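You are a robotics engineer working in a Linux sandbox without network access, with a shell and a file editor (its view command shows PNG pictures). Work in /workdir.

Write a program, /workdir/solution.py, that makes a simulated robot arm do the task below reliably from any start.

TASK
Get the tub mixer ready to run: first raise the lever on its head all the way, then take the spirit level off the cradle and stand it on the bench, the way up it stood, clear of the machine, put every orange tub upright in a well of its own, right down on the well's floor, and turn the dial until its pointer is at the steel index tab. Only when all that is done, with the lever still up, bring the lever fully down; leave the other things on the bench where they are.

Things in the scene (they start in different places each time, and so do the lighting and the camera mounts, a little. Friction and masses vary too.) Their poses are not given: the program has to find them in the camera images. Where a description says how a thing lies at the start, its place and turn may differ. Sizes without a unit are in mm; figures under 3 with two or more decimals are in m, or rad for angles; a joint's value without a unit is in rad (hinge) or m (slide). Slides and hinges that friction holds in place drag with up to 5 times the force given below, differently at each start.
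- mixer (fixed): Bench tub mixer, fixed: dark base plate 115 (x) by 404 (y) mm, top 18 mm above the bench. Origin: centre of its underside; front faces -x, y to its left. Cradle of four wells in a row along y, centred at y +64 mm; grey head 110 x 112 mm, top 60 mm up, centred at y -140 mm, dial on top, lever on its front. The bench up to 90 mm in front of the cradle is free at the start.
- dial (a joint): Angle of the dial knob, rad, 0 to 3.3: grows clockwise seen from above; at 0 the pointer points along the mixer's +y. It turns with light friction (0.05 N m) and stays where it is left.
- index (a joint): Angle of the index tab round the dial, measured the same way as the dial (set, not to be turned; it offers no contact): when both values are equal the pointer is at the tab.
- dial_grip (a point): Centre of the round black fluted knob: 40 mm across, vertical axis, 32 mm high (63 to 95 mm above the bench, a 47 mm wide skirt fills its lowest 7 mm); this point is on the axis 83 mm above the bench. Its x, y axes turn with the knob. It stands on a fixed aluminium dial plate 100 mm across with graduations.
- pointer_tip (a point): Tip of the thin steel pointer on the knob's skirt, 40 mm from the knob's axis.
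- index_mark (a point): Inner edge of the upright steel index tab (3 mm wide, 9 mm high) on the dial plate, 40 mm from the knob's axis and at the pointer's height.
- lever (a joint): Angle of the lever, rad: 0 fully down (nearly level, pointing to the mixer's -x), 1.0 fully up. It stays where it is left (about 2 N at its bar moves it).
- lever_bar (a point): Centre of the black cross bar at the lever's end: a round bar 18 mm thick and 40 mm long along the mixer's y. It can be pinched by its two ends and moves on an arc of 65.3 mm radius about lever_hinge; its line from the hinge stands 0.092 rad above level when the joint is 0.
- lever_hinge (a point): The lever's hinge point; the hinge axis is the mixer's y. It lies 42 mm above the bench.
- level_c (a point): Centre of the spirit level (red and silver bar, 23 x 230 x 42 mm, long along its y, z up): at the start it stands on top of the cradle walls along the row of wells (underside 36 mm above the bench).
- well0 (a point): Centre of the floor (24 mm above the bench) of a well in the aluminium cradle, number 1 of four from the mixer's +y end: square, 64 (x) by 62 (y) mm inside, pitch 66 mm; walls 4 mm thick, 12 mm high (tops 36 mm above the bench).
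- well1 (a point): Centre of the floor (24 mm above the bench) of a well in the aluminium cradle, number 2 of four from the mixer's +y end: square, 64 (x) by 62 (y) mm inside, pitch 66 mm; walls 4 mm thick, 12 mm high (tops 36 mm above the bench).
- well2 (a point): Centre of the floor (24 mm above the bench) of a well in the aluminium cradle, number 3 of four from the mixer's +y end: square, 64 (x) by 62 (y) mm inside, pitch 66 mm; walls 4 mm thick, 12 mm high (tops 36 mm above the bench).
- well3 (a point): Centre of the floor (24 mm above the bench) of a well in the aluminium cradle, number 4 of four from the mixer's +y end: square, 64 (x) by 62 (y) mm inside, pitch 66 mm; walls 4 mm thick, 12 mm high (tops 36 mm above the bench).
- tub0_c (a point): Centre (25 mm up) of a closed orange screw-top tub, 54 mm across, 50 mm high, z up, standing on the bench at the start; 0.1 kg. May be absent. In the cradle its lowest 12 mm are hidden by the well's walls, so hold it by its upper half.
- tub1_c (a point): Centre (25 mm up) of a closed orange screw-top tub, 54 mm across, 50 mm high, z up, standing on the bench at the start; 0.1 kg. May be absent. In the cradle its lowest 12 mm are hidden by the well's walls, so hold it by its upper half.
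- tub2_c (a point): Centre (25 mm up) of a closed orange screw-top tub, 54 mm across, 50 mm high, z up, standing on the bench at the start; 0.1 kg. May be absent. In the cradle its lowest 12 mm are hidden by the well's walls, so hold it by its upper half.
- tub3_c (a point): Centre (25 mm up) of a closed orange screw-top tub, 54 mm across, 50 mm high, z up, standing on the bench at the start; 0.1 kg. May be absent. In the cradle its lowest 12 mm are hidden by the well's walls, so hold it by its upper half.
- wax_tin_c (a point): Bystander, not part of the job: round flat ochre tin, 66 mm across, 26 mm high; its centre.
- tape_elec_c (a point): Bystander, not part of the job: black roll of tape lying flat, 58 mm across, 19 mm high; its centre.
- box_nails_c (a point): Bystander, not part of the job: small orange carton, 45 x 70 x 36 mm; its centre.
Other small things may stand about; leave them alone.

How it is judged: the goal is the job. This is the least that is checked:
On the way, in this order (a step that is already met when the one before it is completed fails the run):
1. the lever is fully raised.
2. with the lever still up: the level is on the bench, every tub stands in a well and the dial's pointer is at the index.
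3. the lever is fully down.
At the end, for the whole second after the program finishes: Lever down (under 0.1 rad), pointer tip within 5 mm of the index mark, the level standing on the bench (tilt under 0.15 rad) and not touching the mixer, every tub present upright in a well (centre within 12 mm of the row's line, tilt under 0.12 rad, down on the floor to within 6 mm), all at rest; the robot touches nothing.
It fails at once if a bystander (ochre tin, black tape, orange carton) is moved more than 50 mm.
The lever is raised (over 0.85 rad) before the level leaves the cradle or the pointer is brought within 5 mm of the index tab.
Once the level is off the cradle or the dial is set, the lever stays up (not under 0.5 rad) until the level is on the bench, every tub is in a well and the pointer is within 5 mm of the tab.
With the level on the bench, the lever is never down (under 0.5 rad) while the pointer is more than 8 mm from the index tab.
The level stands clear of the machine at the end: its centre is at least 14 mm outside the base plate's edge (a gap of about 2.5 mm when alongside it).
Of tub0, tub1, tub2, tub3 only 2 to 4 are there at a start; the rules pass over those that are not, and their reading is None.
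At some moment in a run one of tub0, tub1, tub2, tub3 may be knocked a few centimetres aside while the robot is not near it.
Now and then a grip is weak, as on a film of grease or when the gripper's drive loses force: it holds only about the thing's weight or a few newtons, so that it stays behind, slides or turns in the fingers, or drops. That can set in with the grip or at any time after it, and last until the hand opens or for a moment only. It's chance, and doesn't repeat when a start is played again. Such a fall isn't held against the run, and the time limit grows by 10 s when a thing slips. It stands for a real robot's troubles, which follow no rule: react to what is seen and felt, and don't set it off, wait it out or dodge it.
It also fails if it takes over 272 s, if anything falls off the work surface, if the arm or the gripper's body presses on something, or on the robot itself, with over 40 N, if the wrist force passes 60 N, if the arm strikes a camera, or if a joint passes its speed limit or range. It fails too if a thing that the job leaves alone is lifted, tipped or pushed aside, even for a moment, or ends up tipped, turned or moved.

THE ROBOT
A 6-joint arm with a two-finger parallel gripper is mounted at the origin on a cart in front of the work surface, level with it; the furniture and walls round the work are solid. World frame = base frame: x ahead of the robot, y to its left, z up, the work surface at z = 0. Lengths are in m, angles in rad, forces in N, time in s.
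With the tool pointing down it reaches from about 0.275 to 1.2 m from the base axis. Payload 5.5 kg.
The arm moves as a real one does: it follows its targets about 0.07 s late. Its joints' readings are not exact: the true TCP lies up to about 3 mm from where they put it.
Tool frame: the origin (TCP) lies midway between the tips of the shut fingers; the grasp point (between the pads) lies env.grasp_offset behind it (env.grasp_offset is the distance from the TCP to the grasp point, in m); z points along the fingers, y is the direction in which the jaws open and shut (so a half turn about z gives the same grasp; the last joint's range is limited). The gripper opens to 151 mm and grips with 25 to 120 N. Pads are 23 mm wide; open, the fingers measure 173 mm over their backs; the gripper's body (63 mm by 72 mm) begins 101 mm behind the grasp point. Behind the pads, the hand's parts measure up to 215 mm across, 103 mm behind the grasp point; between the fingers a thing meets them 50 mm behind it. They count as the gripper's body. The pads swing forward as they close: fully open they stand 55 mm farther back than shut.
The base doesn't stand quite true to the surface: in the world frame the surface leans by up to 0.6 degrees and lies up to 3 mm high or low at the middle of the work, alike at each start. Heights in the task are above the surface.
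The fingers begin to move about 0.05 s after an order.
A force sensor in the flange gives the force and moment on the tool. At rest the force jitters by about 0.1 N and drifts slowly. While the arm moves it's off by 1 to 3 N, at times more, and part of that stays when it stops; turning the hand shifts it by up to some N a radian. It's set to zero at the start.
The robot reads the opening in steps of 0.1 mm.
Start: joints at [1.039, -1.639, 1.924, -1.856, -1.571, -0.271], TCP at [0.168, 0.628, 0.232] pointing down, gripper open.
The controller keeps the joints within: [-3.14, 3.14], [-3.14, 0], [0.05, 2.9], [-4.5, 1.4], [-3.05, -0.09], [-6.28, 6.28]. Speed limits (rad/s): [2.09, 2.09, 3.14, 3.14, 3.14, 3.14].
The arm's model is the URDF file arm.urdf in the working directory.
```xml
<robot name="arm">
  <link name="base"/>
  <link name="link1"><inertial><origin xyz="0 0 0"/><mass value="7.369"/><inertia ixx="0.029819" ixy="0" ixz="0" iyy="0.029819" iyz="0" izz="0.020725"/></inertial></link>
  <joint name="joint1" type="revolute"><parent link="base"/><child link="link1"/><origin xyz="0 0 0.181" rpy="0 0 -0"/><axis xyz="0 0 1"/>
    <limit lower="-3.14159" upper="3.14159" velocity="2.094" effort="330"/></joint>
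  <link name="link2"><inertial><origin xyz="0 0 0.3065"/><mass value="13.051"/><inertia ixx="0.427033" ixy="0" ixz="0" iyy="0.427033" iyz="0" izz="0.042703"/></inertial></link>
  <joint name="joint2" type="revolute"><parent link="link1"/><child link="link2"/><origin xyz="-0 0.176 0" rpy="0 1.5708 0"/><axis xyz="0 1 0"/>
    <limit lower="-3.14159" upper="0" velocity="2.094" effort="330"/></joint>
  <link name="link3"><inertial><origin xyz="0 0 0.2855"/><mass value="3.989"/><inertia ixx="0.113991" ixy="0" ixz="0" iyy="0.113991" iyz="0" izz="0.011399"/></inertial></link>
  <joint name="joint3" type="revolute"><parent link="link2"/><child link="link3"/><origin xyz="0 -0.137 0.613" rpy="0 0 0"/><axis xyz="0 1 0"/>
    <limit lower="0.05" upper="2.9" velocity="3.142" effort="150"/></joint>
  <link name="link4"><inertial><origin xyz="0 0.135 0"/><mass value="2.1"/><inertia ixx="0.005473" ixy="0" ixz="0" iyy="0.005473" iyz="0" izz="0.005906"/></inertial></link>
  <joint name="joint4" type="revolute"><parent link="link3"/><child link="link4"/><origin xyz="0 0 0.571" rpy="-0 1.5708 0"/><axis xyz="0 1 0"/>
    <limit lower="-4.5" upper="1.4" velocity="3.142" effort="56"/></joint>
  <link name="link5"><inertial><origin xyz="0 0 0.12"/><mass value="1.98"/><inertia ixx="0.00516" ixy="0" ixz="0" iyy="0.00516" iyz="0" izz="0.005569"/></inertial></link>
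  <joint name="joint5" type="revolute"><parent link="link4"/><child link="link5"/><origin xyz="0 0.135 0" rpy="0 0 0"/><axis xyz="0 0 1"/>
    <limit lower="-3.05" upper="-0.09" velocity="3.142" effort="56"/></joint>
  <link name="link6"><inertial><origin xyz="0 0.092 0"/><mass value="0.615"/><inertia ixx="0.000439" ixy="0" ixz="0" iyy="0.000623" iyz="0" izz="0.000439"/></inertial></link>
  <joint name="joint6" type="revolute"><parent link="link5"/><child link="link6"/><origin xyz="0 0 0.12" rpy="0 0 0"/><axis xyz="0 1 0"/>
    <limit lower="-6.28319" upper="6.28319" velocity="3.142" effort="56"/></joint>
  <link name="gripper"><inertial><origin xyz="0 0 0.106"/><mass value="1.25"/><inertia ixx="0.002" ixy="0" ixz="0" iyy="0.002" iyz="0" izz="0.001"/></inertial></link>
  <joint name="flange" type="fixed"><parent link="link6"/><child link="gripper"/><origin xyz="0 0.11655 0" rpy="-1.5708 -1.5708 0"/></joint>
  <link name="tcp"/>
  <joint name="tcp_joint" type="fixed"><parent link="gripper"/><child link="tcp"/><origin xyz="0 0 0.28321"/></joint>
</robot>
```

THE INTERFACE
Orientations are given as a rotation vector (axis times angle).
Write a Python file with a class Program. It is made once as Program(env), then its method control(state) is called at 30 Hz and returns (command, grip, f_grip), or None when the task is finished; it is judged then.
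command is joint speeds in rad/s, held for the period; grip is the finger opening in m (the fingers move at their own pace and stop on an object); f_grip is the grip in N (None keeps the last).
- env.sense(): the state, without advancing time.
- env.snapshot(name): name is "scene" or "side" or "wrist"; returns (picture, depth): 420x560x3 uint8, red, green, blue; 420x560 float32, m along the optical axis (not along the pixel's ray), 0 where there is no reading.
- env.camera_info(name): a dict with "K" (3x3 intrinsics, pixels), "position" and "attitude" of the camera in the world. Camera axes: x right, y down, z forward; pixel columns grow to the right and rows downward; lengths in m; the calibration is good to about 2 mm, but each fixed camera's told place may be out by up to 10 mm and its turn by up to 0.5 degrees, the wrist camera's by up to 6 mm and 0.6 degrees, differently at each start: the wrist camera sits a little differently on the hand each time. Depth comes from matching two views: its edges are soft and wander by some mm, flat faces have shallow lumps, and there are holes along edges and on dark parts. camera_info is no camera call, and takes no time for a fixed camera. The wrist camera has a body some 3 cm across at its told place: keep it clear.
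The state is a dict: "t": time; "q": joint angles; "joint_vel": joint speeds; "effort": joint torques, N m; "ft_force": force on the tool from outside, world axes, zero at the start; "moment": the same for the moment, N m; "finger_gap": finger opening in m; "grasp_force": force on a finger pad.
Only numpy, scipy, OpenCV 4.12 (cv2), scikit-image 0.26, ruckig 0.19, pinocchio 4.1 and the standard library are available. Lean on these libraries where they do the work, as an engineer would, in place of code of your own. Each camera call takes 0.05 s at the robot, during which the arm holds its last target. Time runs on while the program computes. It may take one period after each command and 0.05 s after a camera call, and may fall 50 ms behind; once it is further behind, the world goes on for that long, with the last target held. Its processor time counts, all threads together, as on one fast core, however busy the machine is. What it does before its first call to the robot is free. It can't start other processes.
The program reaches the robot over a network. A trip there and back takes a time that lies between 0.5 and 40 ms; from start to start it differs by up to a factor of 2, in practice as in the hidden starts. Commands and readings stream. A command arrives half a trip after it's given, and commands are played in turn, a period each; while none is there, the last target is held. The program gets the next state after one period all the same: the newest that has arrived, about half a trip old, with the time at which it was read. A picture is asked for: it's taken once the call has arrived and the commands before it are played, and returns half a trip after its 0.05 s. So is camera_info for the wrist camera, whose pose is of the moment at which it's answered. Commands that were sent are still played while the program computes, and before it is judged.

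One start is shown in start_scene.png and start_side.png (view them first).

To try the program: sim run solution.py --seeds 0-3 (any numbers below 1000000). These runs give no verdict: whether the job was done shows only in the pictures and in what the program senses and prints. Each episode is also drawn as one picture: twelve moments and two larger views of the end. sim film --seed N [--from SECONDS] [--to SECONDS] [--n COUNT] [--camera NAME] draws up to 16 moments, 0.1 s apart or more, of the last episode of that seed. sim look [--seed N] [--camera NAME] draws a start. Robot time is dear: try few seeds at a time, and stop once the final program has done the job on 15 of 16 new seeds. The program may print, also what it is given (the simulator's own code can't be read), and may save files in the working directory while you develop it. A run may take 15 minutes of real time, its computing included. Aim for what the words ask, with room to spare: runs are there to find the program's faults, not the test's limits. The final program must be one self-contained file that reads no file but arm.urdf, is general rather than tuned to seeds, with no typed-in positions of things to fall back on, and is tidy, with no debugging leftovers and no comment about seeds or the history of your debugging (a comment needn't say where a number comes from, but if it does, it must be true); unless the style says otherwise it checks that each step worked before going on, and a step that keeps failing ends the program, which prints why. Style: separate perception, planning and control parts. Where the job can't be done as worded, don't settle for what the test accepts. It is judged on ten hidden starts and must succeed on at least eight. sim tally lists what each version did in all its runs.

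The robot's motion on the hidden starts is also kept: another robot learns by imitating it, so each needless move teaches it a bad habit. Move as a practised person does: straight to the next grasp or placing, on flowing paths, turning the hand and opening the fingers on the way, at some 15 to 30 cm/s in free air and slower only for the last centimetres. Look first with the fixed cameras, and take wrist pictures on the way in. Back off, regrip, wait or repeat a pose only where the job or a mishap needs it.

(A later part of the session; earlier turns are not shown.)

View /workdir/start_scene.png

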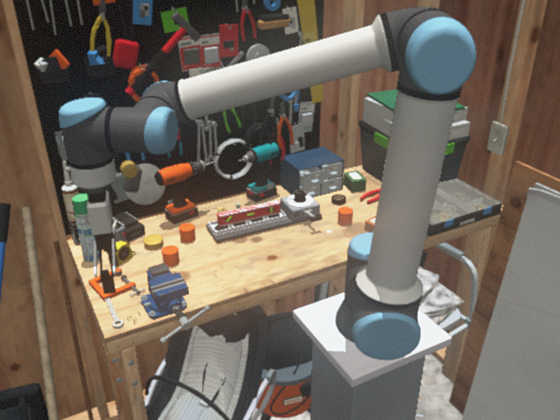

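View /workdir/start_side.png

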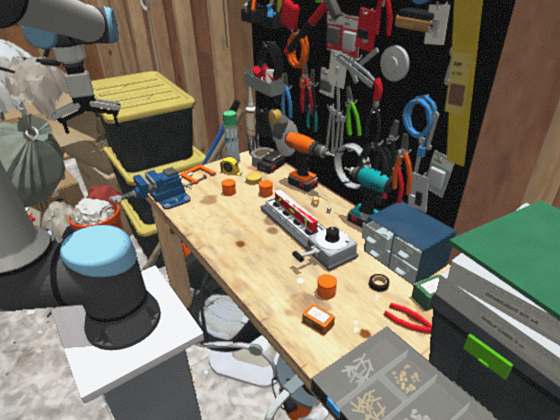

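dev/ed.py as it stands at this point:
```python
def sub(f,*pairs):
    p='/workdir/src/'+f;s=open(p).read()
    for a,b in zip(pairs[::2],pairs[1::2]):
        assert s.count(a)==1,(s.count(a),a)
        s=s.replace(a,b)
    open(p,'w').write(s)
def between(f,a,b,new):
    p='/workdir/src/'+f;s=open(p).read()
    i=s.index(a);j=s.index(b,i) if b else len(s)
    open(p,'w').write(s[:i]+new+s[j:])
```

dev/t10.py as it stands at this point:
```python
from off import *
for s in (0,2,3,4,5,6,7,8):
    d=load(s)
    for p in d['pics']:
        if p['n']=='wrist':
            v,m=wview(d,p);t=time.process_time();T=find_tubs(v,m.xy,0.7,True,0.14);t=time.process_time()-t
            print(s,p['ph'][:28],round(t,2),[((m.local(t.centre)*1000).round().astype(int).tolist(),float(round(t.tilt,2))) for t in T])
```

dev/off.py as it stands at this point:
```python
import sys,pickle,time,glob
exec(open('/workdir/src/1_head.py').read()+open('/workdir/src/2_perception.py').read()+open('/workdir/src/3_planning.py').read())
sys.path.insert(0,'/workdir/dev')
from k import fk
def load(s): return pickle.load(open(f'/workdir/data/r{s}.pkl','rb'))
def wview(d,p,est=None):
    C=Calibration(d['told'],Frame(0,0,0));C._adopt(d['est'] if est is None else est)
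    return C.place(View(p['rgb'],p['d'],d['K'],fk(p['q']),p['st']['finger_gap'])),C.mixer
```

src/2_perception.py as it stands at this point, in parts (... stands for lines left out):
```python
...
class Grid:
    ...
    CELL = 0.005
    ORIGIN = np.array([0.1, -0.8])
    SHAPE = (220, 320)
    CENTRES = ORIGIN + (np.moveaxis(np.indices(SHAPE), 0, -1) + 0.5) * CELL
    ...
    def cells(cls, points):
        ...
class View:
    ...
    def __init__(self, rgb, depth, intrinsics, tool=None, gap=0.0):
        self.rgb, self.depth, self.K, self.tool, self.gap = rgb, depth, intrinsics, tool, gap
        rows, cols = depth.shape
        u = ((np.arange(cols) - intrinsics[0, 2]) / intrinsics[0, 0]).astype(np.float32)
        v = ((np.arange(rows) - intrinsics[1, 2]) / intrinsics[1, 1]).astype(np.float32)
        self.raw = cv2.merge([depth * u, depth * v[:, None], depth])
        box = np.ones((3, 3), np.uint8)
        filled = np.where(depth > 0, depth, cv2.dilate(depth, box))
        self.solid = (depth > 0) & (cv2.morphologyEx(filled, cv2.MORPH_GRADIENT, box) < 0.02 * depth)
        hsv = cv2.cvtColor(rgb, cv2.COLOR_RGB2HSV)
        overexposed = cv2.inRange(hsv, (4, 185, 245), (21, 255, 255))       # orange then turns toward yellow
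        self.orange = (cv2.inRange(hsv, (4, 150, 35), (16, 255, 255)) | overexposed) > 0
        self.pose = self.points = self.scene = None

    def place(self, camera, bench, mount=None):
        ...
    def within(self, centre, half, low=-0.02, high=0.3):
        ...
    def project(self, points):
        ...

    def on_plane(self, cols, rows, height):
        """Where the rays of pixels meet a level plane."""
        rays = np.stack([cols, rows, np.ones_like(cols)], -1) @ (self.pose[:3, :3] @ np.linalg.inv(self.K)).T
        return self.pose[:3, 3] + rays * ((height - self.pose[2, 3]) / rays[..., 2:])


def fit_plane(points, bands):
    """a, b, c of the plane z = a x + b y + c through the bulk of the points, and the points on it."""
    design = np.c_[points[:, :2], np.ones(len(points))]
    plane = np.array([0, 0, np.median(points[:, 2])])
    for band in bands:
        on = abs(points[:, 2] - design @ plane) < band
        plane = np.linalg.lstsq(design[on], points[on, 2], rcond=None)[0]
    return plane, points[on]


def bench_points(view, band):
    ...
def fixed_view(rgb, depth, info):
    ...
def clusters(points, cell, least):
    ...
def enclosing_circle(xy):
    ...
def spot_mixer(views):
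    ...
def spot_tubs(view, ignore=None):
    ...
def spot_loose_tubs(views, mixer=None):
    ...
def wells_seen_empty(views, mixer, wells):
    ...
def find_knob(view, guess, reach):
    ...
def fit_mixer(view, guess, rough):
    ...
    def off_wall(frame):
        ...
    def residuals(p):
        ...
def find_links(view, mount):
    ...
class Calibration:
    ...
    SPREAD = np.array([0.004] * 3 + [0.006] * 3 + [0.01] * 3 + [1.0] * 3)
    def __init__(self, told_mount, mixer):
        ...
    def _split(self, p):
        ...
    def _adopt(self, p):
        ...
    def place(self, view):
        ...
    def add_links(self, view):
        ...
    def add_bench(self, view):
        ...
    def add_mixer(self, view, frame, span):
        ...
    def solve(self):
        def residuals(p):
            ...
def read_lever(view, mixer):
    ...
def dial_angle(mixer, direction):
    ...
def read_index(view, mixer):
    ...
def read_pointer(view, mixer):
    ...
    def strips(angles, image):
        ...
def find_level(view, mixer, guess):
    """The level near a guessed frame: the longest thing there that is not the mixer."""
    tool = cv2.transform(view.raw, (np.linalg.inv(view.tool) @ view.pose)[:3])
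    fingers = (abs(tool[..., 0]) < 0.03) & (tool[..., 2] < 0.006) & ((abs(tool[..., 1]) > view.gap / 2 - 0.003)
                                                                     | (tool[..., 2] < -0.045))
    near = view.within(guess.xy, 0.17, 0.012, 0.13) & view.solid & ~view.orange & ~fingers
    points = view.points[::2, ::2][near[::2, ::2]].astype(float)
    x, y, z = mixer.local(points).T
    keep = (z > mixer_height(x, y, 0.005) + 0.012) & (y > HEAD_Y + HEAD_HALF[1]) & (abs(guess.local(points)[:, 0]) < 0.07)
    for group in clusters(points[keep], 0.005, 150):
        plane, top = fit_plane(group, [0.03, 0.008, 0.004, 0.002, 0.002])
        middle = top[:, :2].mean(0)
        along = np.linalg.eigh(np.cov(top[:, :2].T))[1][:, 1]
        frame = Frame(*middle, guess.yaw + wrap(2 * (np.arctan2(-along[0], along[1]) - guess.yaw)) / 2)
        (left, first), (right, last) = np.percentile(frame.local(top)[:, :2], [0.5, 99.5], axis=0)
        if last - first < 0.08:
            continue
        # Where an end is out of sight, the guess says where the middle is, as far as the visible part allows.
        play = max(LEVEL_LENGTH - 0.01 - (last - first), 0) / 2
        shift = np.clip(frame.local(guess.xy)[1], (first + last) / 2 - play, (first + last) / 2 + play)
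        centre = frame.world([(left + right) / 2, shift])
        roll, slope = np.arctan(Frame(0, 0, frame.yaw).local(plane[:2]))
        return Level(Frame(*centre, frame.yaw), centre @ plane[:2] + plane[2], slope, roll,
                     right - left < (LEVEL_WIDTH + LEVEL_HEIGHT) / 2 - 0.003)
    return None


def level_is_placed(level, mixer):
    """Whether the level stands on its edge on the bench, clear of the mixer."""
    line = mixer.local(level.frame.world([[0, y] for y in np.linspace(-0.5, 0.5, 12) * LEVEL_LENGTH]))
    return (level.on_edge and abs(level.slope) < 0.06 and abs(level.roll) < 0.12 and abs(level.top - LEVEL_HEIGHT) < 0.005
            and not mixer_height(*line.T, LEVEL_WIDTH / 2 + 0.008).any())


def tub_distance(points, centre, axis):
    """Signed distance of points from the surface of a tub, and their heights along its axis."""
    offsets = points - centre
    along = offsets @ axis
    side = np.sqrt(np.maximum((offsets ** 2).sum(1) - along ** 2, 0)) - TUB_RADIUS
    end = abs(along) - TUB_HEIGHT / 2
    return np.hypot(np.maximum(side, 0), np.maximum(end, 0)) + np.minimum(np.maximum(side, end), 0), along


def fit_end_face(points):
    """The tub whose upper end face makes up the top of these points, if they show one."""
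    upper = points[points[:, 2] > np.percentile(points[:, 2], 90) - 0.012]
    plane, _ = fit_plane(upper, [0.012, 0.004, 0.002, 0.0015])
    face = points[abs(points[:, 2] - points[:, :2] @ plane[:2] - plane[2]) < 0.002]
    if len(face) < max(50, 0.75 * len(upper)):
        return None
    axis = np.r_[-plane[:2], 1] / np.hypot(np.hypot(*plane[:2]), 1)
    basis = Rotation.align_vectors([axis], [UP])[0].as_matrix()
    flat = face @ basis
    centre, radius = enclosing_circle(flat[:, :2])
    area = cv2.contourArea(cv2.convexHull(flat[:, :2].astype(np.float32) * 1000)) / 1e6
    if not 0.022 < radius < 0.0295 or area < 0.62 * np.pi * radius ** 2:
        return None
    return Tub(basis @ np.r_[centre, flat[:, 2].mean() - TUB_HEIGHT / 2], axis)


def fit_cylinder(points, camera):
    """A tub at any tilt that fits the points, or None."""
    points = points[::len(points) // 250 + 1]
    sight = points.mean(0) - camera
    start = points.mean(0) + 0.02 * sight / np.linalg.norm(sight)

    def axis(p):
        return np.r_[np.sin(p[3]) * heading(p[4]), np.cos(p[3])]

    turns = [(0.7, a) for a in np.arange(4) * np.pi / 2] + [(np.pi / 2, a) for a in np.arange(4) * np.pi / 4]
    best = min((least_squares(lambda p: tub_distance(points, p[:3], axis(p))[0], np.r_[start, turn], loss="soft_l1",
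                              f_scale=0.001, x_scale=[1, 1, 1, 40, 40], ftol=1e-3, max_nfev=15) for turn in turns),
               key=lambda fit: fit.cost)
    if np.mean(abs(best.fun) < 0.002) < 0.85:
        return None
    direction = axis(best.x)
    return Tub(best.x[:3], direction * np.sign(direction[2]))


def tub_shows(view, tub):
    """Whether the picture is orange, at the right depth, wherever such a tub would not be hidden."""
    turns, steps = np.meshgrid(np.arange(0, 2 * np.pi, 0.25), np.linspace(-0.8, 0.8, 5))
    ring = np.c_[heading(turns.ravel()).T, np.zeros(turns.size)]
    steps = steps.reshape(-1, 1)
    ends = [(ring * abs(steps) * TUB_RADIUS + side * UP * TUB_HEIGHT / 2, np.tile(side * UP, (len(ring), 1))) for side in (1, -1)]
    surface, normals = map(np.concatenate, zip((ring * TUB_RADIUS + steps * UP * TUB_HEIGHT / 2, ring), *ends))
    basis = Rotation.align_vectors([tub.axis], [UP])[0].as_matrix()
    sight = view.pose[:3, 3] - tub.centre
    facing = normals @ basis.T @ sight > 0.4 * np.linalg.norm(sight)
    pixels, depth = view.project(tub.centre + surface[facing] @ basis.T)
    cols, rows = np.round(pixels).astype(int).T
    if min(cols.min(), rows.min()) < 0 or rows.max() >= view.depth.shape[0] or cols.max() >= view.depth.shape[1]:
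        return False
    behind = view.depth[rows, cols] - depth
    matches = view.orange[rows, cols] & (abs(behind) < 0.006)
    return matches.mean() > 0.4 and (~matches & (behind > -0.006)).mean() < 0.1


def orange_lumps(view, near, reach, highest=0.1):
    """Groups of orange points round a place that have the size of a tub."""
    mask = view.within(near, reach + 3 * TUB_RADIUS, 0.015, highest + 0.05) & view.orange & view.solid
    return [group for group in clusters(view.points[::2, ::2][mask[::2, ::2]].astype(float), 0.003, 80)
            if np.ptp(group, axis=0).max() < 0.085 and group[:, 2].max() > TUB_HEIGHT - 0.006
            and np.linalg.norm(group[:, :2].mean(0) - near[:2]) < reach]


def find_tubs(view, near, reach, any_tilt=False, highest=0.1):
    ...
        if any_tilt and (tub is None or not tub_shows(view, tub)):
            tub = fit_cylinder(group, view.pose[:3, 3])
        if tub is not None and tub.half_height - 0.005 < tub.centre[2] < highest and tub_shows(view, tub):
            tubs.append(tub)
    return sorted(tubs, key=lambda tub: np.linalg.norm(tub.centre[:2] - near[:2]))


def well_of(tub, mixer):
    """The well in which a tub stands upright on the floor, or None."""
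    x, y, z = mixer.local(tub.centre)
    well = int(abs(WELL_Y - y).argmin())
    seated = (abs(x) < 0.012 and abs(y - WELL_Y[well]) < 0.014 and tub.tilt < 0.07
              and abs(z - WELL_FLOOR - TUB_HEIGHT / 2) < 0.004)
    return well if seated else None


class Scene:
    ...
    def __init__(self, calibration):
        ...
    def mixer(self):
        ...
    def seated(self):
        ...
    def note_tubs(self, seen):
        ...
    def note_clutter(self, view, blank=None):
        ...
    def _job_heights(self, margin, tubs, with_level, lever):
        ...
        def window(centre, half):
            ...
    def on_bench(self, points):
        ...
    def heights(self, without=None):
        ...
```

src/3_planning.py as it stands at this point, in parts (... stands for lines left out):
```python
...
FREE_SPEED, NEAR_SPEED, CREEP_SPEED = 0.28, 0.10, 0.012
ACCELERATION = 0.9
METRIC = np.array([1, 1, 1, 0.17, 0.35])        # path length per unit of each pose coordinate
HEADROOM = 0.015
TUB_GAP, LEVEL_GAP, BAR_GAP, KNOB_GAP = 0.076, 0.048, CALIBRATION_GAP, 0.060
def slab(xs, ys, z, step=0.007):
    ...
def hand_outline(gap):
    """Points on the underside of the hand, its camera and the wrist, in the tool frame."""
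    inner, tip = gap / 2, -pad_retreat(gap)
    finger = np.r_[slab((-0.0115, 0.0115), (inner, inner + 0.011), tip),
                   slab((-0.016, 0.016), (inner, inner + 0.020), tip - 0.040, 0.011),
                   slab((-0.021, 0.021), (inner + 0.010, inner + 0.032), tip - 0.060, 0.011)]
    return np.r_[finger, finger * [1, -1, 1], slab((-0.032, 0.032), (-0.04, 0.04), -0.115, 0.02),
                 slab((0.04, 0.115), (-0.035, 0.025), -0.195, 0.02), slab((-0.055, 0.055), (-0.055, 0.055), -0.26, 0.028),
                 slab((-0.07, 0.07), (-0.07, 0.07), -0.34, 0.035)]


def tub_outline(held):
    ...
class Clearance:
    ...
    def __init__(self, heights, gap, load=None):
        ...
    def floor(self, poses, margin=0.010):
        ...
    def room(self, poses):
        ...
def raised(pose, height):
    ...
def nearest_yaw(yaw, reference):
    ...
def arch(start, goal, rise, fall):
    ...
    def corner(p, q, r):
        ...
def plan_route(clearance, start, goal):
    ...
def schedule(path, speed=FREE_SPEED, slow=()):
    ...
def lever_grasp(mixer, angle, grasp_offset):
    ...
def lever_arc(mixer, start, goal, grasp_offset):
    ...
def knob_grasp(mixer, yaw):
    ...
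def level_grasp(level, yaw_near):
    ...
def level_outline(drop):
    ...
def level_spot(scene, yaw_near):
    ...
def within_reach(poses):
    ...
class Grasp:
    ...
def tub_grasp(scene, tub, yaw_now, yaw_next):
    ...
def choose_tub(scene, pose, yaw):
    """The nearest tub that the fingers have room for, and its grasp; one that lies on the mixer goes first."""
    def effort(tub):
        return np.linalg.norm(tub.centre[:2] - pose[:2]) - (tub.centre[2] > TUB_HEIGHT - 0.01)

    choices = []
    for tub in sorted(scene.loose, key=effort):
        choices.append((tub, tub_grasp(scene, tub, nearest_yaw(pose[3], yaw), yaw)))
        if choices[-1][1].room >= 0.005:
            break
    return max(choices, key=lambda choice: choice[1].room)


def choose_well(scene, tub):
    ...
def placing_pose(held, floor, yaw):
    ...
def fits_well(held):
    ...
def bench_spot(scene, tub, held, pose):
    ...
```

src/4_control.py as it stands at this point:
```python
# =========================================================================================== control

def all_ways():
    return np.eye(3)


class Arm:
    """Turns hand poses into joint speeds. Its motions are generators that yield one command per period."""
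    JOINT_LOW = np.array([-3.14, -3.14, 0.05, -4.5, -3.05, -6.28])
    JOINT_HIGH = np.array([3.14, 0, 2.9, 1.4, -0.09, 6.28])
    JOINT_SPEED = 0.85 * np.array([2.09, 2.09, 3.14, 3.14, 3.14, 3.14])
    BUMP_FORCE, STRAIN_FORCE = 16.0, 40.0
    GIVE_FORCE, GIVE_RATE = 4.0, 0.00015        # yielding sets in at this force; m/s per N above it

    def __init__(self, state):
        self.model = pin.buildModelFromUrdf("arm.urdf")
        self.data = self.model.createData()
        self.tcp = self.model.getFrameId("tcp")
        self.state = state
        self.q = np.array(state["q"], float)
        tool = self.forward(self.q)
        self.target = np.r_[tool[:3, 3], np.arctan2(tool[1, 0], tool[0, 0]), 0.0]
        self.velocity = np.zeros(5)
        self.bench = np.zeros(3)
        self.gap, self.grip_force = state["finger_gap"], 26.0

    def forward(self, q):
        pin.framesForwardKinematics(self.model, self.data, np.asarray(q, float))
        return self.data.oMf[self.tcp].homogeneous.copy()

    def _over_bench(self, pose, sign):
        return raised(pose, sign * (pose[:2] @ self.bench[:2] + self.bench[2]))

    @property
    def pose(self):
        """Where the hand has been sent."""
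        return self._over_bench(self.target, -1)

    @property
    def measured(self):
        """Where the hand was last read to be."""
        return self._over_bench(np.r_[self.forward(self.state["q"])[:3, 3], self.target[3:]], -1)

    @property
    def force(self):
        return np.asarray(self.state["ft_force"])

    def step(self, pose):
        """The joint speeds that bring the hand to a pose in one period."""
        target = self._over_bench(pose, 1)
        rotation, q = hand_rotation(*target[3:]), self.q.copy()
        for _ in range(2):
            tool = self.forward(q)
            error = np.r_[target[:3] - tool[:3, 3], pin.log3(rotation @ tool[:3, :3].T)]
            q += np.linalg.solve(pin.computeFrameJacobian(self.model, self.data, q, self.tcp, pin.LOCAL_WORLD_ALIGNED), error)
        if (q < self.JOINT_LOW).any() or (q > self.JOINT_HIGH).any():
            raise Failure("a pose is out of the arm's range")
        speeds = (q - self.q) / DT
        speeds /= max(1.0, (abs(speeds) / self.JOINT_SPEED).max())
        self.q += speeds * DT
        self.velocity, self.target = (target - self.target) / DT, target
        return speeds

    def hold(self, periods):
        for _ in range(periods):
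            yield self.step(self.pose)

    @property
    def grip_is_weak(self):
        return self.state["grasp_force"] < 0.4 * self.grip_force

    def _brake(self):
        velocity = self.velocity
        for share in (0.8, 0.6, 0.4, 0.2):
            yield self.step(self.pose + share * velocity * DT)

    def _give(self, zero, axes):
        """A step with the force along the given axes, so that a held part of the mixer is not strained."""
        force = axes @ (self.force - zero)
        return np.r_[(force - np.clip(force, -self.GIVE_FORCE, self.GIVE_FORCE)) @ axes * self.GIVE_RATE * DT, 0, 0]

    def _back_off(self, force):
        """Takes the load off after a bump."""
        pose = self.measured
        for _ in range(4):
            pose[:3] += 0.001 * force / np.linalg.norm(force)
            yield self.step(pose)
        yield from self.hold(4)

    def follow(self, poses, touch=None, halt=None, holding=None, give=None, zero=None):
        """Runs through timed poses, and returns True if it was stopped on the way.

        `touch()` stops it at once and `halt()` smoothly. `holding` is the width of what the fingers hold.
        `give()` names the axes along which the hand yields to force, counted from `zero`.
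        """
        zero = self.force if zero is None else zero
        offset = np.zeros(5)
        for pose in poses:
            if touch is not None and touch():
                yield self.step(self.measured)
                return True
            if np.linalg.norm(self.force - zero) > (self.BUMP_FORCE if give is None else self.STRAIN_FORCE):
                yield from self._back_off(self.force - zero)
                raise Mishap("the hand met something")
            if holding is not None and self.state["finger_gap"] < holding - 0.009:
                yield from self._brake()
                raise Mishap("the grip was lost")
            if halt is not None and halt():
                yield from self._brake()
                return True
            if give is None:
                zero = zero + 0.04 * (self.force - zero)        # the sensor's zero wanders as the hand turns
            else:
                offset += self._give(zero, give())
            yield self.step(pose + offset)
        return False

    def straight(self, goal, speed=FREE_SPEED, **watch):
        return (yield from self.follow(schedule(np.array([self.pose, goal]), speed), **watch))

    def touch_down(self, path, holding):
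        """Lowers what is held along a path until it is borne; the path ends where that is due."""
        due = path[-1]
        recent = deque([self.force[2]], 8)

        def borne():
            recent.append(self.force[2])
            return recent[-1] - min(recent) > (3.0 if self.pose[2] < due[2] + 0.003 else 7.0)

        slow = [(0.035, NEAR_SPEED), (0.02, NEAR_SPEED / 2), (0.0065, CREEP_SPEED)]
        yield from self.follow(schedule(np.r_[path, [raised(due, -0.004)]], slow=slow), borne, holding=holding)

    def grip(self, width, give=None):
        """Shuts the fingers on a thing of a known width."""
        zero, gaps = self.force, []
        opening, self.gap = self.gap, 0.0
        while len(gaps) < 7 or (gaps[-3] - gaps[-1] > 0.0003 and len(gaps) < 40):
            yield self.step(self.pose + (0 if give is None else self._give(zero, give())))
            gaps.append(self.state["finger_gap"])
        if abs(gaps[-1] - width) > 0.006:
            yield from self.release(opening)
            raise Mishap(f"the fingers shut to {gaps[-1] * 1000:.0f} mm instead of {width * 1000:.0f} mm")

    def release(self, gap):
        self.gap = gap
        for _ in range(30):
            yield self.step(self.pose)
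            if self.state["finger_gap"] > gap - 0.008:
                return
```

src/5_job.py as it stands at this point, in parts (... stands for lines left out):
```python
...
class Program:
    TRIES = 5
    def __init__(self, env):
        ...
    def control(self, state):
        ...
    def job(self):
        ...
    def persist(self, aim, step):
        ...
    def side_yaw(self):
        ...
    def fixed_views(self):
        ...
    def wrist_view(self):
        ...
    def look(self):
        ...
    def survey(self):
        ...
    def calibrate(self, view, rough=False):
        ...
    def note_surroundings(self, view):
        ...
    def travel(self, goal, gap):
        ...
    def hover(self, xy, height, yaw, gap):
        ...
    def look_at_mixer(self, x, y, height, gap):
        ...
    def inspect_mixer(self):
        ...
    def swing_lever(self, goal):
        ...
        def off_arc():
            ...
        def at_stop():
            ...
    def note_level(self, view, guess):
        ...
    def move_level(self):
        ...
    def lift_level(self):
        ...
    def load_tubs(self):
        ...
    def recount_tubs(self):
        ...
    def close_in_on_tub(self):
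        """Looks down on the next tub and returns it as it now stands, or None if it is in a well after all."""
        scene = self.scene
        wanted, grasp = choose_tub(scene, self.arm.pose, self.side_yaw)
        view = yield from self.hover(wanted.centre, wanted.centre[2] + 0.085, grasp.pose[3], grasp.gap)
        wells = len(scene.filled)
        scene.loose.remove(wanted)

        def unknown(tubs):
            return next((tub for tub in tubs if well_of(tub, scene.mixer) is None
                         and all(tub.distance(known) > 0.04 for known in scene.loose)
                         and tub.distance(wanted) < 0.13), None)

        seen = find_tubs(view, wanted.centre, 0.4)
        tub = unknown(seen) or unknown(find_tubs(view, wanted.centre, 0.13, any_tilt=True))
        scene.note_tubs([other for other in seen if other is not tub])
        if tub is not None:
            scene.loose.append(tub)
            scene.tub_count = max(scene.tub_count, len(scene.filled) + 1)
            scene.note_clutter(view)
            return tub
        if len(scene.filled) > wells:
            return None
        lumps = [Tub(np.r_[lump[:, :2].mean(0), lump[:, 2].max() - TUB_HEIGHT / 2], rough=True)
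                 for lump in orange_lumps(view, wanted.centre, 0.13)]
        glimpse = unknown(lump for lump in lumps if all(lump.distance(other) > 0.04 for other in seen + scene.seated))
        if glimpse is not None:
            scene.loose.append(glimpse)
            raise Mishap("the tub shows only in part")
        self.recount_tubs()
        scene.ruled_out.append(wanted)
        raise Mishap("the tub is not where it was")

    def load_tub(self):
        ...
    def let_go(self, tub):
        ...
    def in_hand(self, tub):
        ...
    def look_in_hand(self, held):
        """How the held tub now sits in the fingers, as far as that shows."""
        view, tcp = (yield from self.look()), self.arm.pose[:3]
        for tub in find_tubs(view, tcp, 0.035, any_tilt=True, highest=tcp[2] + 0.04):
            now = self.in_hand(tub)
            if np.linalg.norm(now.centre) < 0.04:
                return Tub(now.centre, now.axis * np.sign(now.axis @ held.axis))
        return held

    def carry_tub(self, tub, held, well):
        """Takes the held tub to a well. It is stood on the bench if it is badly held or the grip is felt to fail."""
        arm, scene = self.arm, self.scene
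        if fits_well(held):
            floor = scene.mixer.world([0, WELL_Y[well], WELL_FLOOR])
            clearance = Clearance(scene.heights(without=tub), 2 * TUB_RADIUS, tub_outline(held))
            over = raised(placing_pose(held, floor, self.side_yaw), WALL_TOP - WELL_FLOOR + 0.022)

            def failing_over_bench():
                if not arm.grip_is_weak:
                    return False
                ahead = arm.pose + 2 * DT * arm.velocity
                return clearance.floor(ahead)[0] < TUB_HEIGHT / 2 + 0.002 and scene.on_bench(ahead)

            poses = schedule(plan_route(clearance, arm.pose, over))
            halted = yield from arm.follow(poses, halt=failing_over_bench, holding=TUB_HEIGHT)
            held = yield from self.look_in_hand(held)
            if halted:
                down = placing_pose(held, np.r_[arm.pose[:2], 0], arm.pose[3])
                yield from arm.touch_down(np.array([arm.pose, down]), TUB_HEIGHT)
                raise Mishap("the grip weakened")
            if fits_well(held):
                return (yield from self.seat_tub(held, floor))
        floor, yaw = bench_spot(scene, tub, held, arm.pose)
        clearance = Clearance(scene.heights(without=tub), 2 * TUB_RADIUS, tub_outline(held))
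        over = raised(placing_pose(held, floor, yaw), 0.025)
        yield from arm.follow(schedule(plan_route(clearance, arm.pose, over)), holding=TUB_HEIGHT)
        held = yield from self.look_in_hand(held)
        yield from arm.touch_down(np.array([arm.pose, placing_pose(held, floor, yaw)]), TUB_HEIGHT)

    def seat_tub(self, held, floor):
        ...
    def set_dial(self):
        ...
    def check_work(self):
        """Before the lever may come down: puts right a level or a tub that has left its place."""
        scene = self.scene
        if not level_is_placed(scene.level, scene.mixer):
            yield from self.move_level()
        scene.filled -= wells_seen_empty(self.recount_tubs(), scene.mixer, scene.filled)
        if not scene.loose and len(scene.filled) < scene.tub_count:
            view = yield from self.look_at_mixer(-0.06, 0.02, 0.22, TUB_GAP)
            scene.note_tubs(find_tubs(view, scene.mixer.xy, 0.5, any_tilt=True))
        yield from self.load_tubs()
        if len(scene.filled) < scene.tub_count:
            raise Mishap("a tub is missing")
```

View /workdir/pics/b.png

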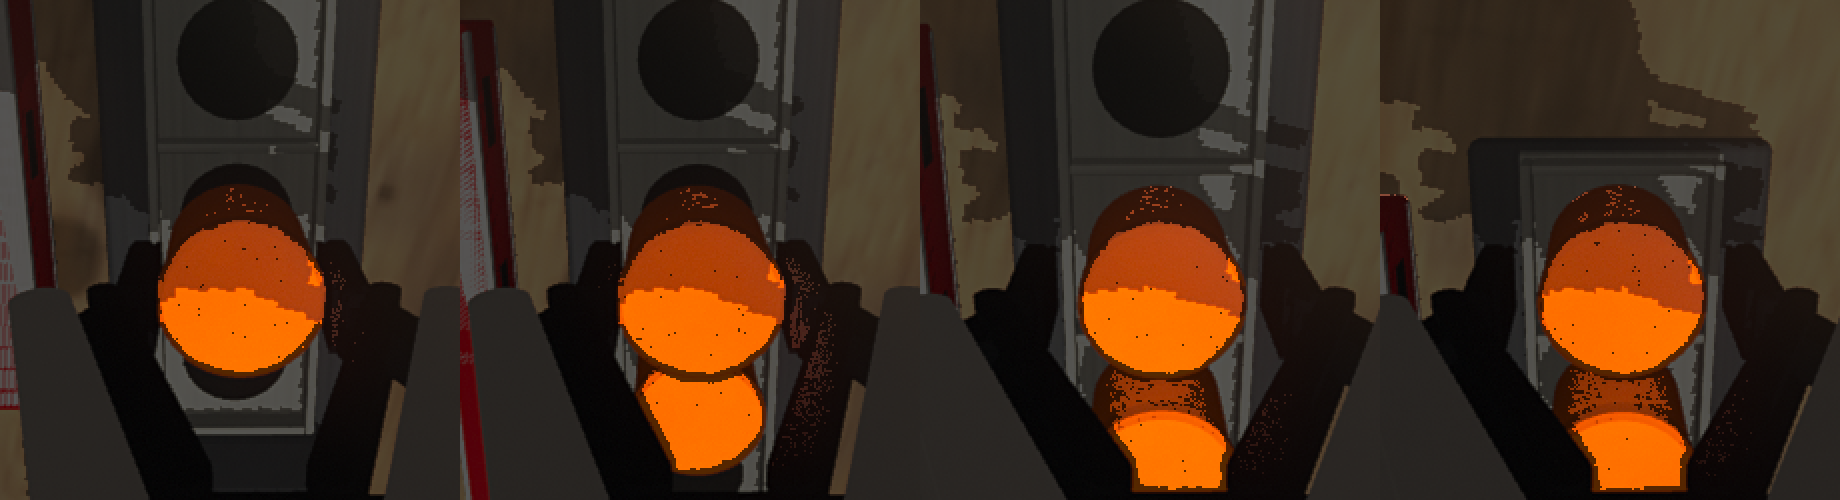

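```bash
cd /workdir/dev; python - <<'E'
from ed import *
sub('2_perception.py','''        self.orange = (cv2.inRange(hsv, (4, 150, 35), (16, 255, 255)) | overexposed) > 0
''','''        shaded = cv2.inRange(hsv, (4, 195, 40), (16, 255, 255))
        self.orange = (cv2.inRange(hsv, (4, 150, 85), (16, 255, 255)) | overexposed | shaded) > 0
''',
'''        plane, top = fit_plane(group, [0.03, 0.008, 0.004, 0.002, 0.002])
''','''        plane, _ = fit_plane(group[group[:, 2] > np.percentile(group[:, 2], 60) - 0.002], [0.02, 0.004, 0.002])
        plane, top = fit_plane(group, [0.002, 0.0015, 0.0015], plane)
''',
'''def fit_plane(points, bands):''','''def fit_plane(points, bands, start=None):''',
'''    plane = np.array([0, 0, np.median(points[:, 2])])
''','''    plane = np.array([0, 0, np.median(points[:, 2])]) if start is None else start
''')
between('2_perception.py','def tub_distance','def fit_end_face','''def tub_coordinates(points, centre, axis):
    """Distances of points from a tub's axis, and their heights along it."""
    offsets = points - centre
    along = offsets @ axis
    return np.sqrt(np.maximum((offsets ** 2).sum(1) - along ** 2, 0)), along


def tub_distance(points, centre, axis):
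    """Signed distance of points from the surface of a tub."""
    radius, along = tub_coordinates(points, centre, axis)
    side, end = radius - TUB_RADIUS, abs(along) - TUB_HEIGHT / 2
    return np.hypot(np.maximum(side, 0), np.maximum(end, 0)) + np.minimum(np.maximum(side, end), 0)


def lid_side(points, centre, axis):
    """+1 or -1: the end of the axis at which the lid is, a band that stands a little proud of the tub's side."""
    radius, along = tub_coordinates(points, centre, axis)
    on_side = abs(radius - TUB_RADIUS) < 0.002

    def girth(side):
        bands = [radius[on_side & (abs(side * along - step) < 0.0015)] for step in np.arange(0.017, 0.0235, 0.001)]
        return max((np.median(band) for band in bands if len(band) > 8), default=TUB_RADIUS)

    return 1 if girth(1) >= girth(-1) else -1


''')
between('2_perception.py','def fit_cylinder','def tub_shows','''def fit_cylinder(points, camera):
    """A tub at any tilt that fits the points, or None."""
    some = points[::len(points) // 250 + 1]
    start = some.mean(0) + 0.02 * unit(some.mean(0) - camera)

    def axis(p):
        return np.r_[np.sin(p[3]) * heading(p[4]), np.cos(p[3])]

    turns = [(0.7, a) for a in np.arange(4) * np.pi / 2] + [(np.pi / 2, a) for a in np.arange(4) * np.pi / 4]
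    best = min((least_squares(lambda p: tub_distance(some, p[:3], axis(p)), np.r_[start, turn], loss="soft_l1",
                              f_scale=0.001, x_scale=[1, 1, 1, 40, 40], ftol=1e-3, max_nfev=15) for turn in turns),
               key=lambda fit: fit.cost)
    if np.mean(abs(best.fun) < 0.002) < 0.85:
        return None
    centre, direction = best.x[:3], axis(best.x)
    lying = abs(direction[2]) < 0.5
    return Tub(centre, direction * (lid_side(points, centre, direction) if lying else np.sign(direction[2])))


''')
between('2_perception.py','def orange_lumps','def well_of','''def orange_lumps(view, near, reach, highest=0.1, apart_from=(), flat=False):
    """Groups of orange points round a place that have the size of a tub; with `flat`, only faces that look up."""
    mask = view.within(near, reach + 3 * TUB_RADIUS, 0.015, highest + 0.05) & view.orange & view.solid
    if flat:
        heights = cv2.medianBlur(np.ascontiguousarray(view.points[..., 2]), 3)
        mask &= cv2.morphologyEx(heights, cv2.MORPH_GRADIENT, np.ones((5, 5), np.uint8)) < 0.013 * view.depth
        points = view.points[::2, ::2][mask[::2, ::2]].astype(float)
    else:
        points = view.points[mask].astype(float)
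    for tub in apart_from:
        points = points[tub_distance(points, tub.centre, tub.axis) > 0.005]
    return [group for group in clusters(points, 0.003, 80 if flat else 300)
            if np.ptp(group, axis=0).max() < 0.09 and group[:, 2].max() > TUB_HEIGHT - 0.006
            and np.linalg.norm(group[:, :2].mean(0) - near[:2]) < reach]


def find_tubs(view, near, reach, any_tilt=False, highest=0.1, seated=()):
    """Tubs that the wrist camera sees round a place, the nearest first. `seated` ones may touch a tilted one."""
    def credible(tubs):
        return [tub for tub in tubs
                if tub is not None and tub.half_height - 0.005 < tub.centre[2] < highest and tub_shows(view, tub)]

    found = credible(fit_end_face(lump) for lump in orange_lumps(view, near, reach, highest, flat=True))
    if any_tilt:
        rest = orange_lumps(view, near, reach, highest, found + list(seated))
        found += credible(fit_cylinder(lump, view.pose[:3, 3]) for lump in rest)
    return sorted(found, key=lambda tub: np.linalg.norm(tub.centre[:2] - near[:2]))


''')
sub('3_planning.py','''    return np.r_[finger, finger * [1, -1, 1], slab((-0.032, 0.032), (-0.04, 0.04), -0.115, 0.02),
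                 slab((0.04, 0.115), (-0.035, 0.025), -0.195, 0.02), slab((-0.055, 0.055), (-0.055, 0.055), -0.26, 0.028),
                 slab((-0.07, 0.07), (-0.07, 0.07), -0.34, 0.035)]
''','''    body = slab((-0.032, 0.032), (-0.04, 0.04), -0.115, 0.02)
    camera = [slab((0.05, 0.125), (-0.04, 0.02), z, 0.025) for z in (-0.19, -0.22, -0.25)]
    wrist = [slab((-0.06, 0.06), (-0.06, 0.06), z, 0.03) for z in (-0.27, -0.34)]
    return np.concatenate([finger, finger * [1, -1, 1], body, *camera, *wrist])
''',
'''    """The nearest tub that the fingers have room for, and its grasp; one that lies on the mixer goes first."""
    def effort(tub):
        return np.linalg.norm(tub.centre[:2] - pose[:2]) - (tub.centre[2] > TUB_HEIGHT - 0.01)
''','''    """The nearest tub that the fingers have room for, and its grasp.

    One that lies on the mixer goes first, and those at the dial's end last.
    """
    def effort(tub):
        on_mixer, by_dial = tub.centre[2] > TUB_HEIGHT - 0.01, scene.mixer.local(tub.centre)[1] < WELL_Y[-1]
        return np.linalg.norm(tub.centre[:2] - pose[:2]) - 2 * on_mixer + by_dial
''')
sub('4_control.py','def touch_down(self, path, holding):','def touch_down(self, path, holding, doubt=0.0025):',
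'''the path ends where that is due."""
        due = path[-1]
''','''the path ends where that is due, within `doubt`."""
        due, beyond = path[-1], doubt + 0.0015
''','due[2] + 0.003 else','due[2] + doubt else',
'''        slow = [(0.035, NEAR_SPEED), (0.02, NEAR_SPEED / 2), (0.0065, CREEP_SPEED)]
        yield from self.follow(schedule(np.r_[path, [raised(due, -0.004)]], slow=slow), borne, holding=holding)
''','''        slow = [(beyond + 0.03, NEAR_SPEED), (beyond + 0.016, NEAR_SPEED / 2), (beyond + doubt, CREEP_SPEED)]
        yield from self.follow(schedule(np.r_[path, [raised(due, -beyond)]], slow=slow), borne, holding=holding)
''')
sub('5_job.py',"placing_pose(held, floor, yaw)]), TUB_HEIGHT)","placing_pose(held, floor, yaw)]), TUB_HEIGHT, doubt=0.007)",
"np.array([arm.pose, down]), TUB_HEIGHT)","np.array([arm.pose, down]), TUB_HEIGHT, doubt=0.007)",
"find_tubs(view, wanted.centre, 0.13, any_tilt=True))","find_tubs(view, wanted.centre, 0.13, any_tilt=True, seated=scene.seated))",
'''orange_lumps(view, wanted.centre, 0.13)]
        glimpse = unknown(lump for lump in lumps if all(lump.distance(other) > 0.04 for other in seen + scene.seated))
''','''orange_lumps(view, wanted.centre, 0.13, apart_from=seen + scene.seated)]
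        glimpse = unknown(lumps)
''',
"0.5, any_tilt=True))","0.5, any_tilt=True, seated=scene.seated))",
'''        for tub in find_tubs(view, tcp, 0.035, any_tilt=True, highest=tcp[2] + 0.04):
''','''        for tub in find_tubs(view, tcp, 0.035, True, tcp[2] + 0.04, self.scene.seated):
''')
E
cd ..; cat > dev/t10.py <<'E'
from off import *
for s in sys.argv[1:]:
    d=load(s);miss=0;n=0;err=[]
    for p in d['pics']:
        if p['n']!='wrist': continue
        v,m=wview(d,p);ph=p['ph']
        if 'tub' in ph:
            t=time.process_time();T=find_tubs(v,v.tool[:3,3],0.1 if 'close' in ph else 0.035,False,0.14);t=time.process_time()-t;n+=1
            if not T:
                T=find_tubs(v,v.tool[:3,3],0.1 if 'close' in ph else 0.035,True,0.14)
                print('  ',s,round(p['st']['t'],1),ph[19:60],[((m.local(t.centre)*1000).round().astype(int).tolist(),t.axis.round(2)) for t in T])
        if 'level' in ph or 'dial' in ph:
            g=Frame(*(m.world([-0.1,CRADLE_Y]) if 'dial' in ph else v.tool[:2,3]),m.yaw);l=find_level(v,m,g)
            print('    L',ph[:25],l and (np.r_[m.local(l.frame.xy),l.top,l.slope,l.roll].round(3),bool(l.on_edge),bool(level_is_placed(l,m))))
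    print(s,n,t)
E
python dev/t10.py 0 1 2 3 4 5 6 7 8
```

```text
    L move_level/hover/look/wri (array([ 0.005,  0.078,  0.079, -0.002,  0.003]), True, False)
    L move_level/look/wrist_vie (array([ 0.006,  0.078,  0.09 , -0.001,  0.001]), True, False)
    L move_level/wrist_view (array([-0.094,  0.065,  0.042, -0.001, -0.003]), True, True)
    L set_dial/look/wrist_view (array([-0.093,  0.06 ,  0.041, -0.002, -0.019]), True, True)
    L set_dial/wrist_view (array([-0.094,  0.063,  0.042, -0.001, -0.009]), True, True)
0 12 0.005463546000000097
    L move_level/hover/look/wri (array([-0.   ,  0.063,  0.078, -0.001,  0.001]), True, False)
    L move_level/lift_level/loo (array([-0.   ,  0.064,  0.09 , -0.001,  0.004]), True, False)
    L move_level/wrist_view (array([-0.095,  0.066,  0.042, -0.001,  0.001]), True, True)
   1 18.7 close_in_on_tub/hover/look/wrist_view [([-174, 269, 25], array([-0.04, -1.  ,  0.01]))]
   1 23.3 carry_tub/carry_tub/look_in_hand/look/wri [([-180, 246, 47], array([0.01, 0.01, 1.  ]))]
   1 24.0 wrist_view [([-179, 247, 26], array([0.03, 0.  , 1.  ]))]
    L set_dial/look/wrist_view (array([-0.094,  0.061,  0.042, -0.003, -0.008]), True, True)
    L set_dial/wrist_view (array([-0.094,  0.064,  0.042, -0.002, -0.007]), True, True)
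    L check_work/move_level/hov (array([-0.095,  0.064,  0.042, -0.   , -0.005]), True, True)
1 18 0.004992545999999987
    L move_level/hover/look/wri (array([ 0.003,  0.072,  0.079, -0.001, -0.006]), True, False)
    L move_level/look/wrist_vie (array([ 0.004,  0.073,  0.091, -0.002, -0.002]), True, False)
    L move_level/wrist_view (array([-0.094,  0.066,  0.042, -0.001, -0.005]), True, True)
    L set_dial/look/wrist_view (array([-0.094,  0.06 ,  0.042, -0.002, -0.005]), True, True)
    L set_dial/wrist_view (array([-0.094,  0.064,  0.042, -0.002, -0.006]), True, True)
2 12 0.005065731999999823
    L move_level/hover/look/wri (array([-0.003,  0.064,  0.078, -0.002, -0.004]), True, False)
    L move_level/lift_level/loo (array([-0.002,  0.065,  0.09 , -0.001, -0.   ]), True, False)
    L move_level/wrist_view (array([-0.094,  0.065,  0.042, -0.002, -0.001]), True, True)
   3 23.9 carry_tub/carry_tub/look_in_hand/look/wri [([-95, 254, 46], array([0.  , 0.01, 1.  ]))]
   3 24.7 wrist_view [([-95, 254, 28], array([0.01, 0.03, 1.  ]))]
    L set_dial/look/wrist_view (array([-0.093,  0.059,  0.042, -0.001, -0.012]), True, True)
    L set_dial/wrist_view (array([-0.094,  0.064,  0.043, -0.   , -0.001]), True, True)
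    L check_work/move_level/hov (array([-0.095,  0.063,  0.042, -0.001,  0.001]), True, True)
3 16 0.0047652090000003255
    L move_level/hover/look/wri (array([ 0.003,  0.063,  0.078, -0.001, -0.005]), True, False)
    L move_level/look/wrist_vie (array([ 0.004,  0.063,  0.09 , -0.002, -0.002]), True, False)
    L move_level/wrist_view (array([-0.185,  0.049,  0.042, -0.002, -0.001]), True, True)
    L set_dial/look/wrist_view None
    L set_dial/wrist_view None
4 9 0.004870192000000273
    L move_level/hover/look/wri (array([-0.003,  0.063,  0.078, -0.002,  0.002]), True, False)
    L move_level/look/wrist_vie (array([-0.002,  0.064,  0.09 , -0.002,  0.006]), True, False)
    L move_level/wrist_view (array([-0.099,  0.065,  0.042, -0.002, -0.004]), True, True)
    L set_dial/look/wrist_view (array([-0.098,  0.059,  0.042, -0.002, -0.012]), True, True)
    L set_dial/look/wrist_view (array([-0.099,  0.06 ,  0.042, -0.002, -0.021]), True, True)
    L set_dial/wrist_view (array([-0.098,  0.06 ,  0.042, -0.   , -0.011]), True, True)
    L set_dial/look/wrist_view (array([-0.098,  0.059,  0.041, -0.002, -0.006]), True, True)
    L set_dial/wrist_view (array([-0.098,  0.064,  0.042, -0.001, -0.013]), True, True)
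5 9 0.004568396999999891
    L move_level/hover/look/wri (array([ 0.008,  0.07 ,  0.078, -0.001, -0.003]), True, False)
    L move_level/look/wrist_vie (array([ 0.009,  0.071,  0.083, -0.001,  0.002]), True, False)
    L move_level/hover/look/wri (array([ 0.008,  0.071,  0.078, -0.001, -0.009]), True, False)
    L move_level/look/wrist_vie (array([ 0.009,  0.071,  0.09 , -0.001,  0.007]), True, False)
    L move_level/wrist_view (array([-0.095,  0.065,  0.042, -0.001, -0.001]), True, True)
    L set_dial/look/wrist_view (array([-0.094,  0.059,  0.041, -0.   , -0.012]), True, True)
    L set_dial/wrist_view (array([-0.094,  0.064,  0.042, -0.001, -0.011]), True, True)
6 10 0.0048976870000001504
    L move_level/hover/look/wri (array([-0.001,  0.075,  0.078, -0.001, -0.002]), True, False)
    L move_level/look/wrist_vie (array([-0.   ,  0.078,  0.09 , -0.001, -0.001]), True, False)
    L move_level/wrist_view (array([-0.149,  0.066,  0.042, -0.001, -0.006]), True, True)
    L set_dial/look/wrist_view (array([-0.149,  0.064,  0.042, -0.   , -0.025]), True, True)
    L set_dial/wrist_view (array([-0.148,  0.064,  0.042,  0.001, -0.009]), True, True)
7 12 0.004812000999999899
    L move_level/hover/look/wri (array([ 0.006,  0.062,  0.078, -0.001,  0.   ]), True, False)
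    L move_level/look/wrist_vie (array([ 0.007,  0.064,  0.09 , -0.001,  0.003]), True, False)
    L move_level/wrist_view (array([-0.094,  0.066,  0.042, -0.001, -0.005]), True, True)
    L set_dial/look/wrist_view (array([-0.094,  0.06 ,  0.042, -0.   , -0.014]), True, True)
    L set_dial/wrist_view (array([-0.094,  0.064,  0.042, -0.001, -0.009]), True, True)
8 12 0.005334281000000107
```

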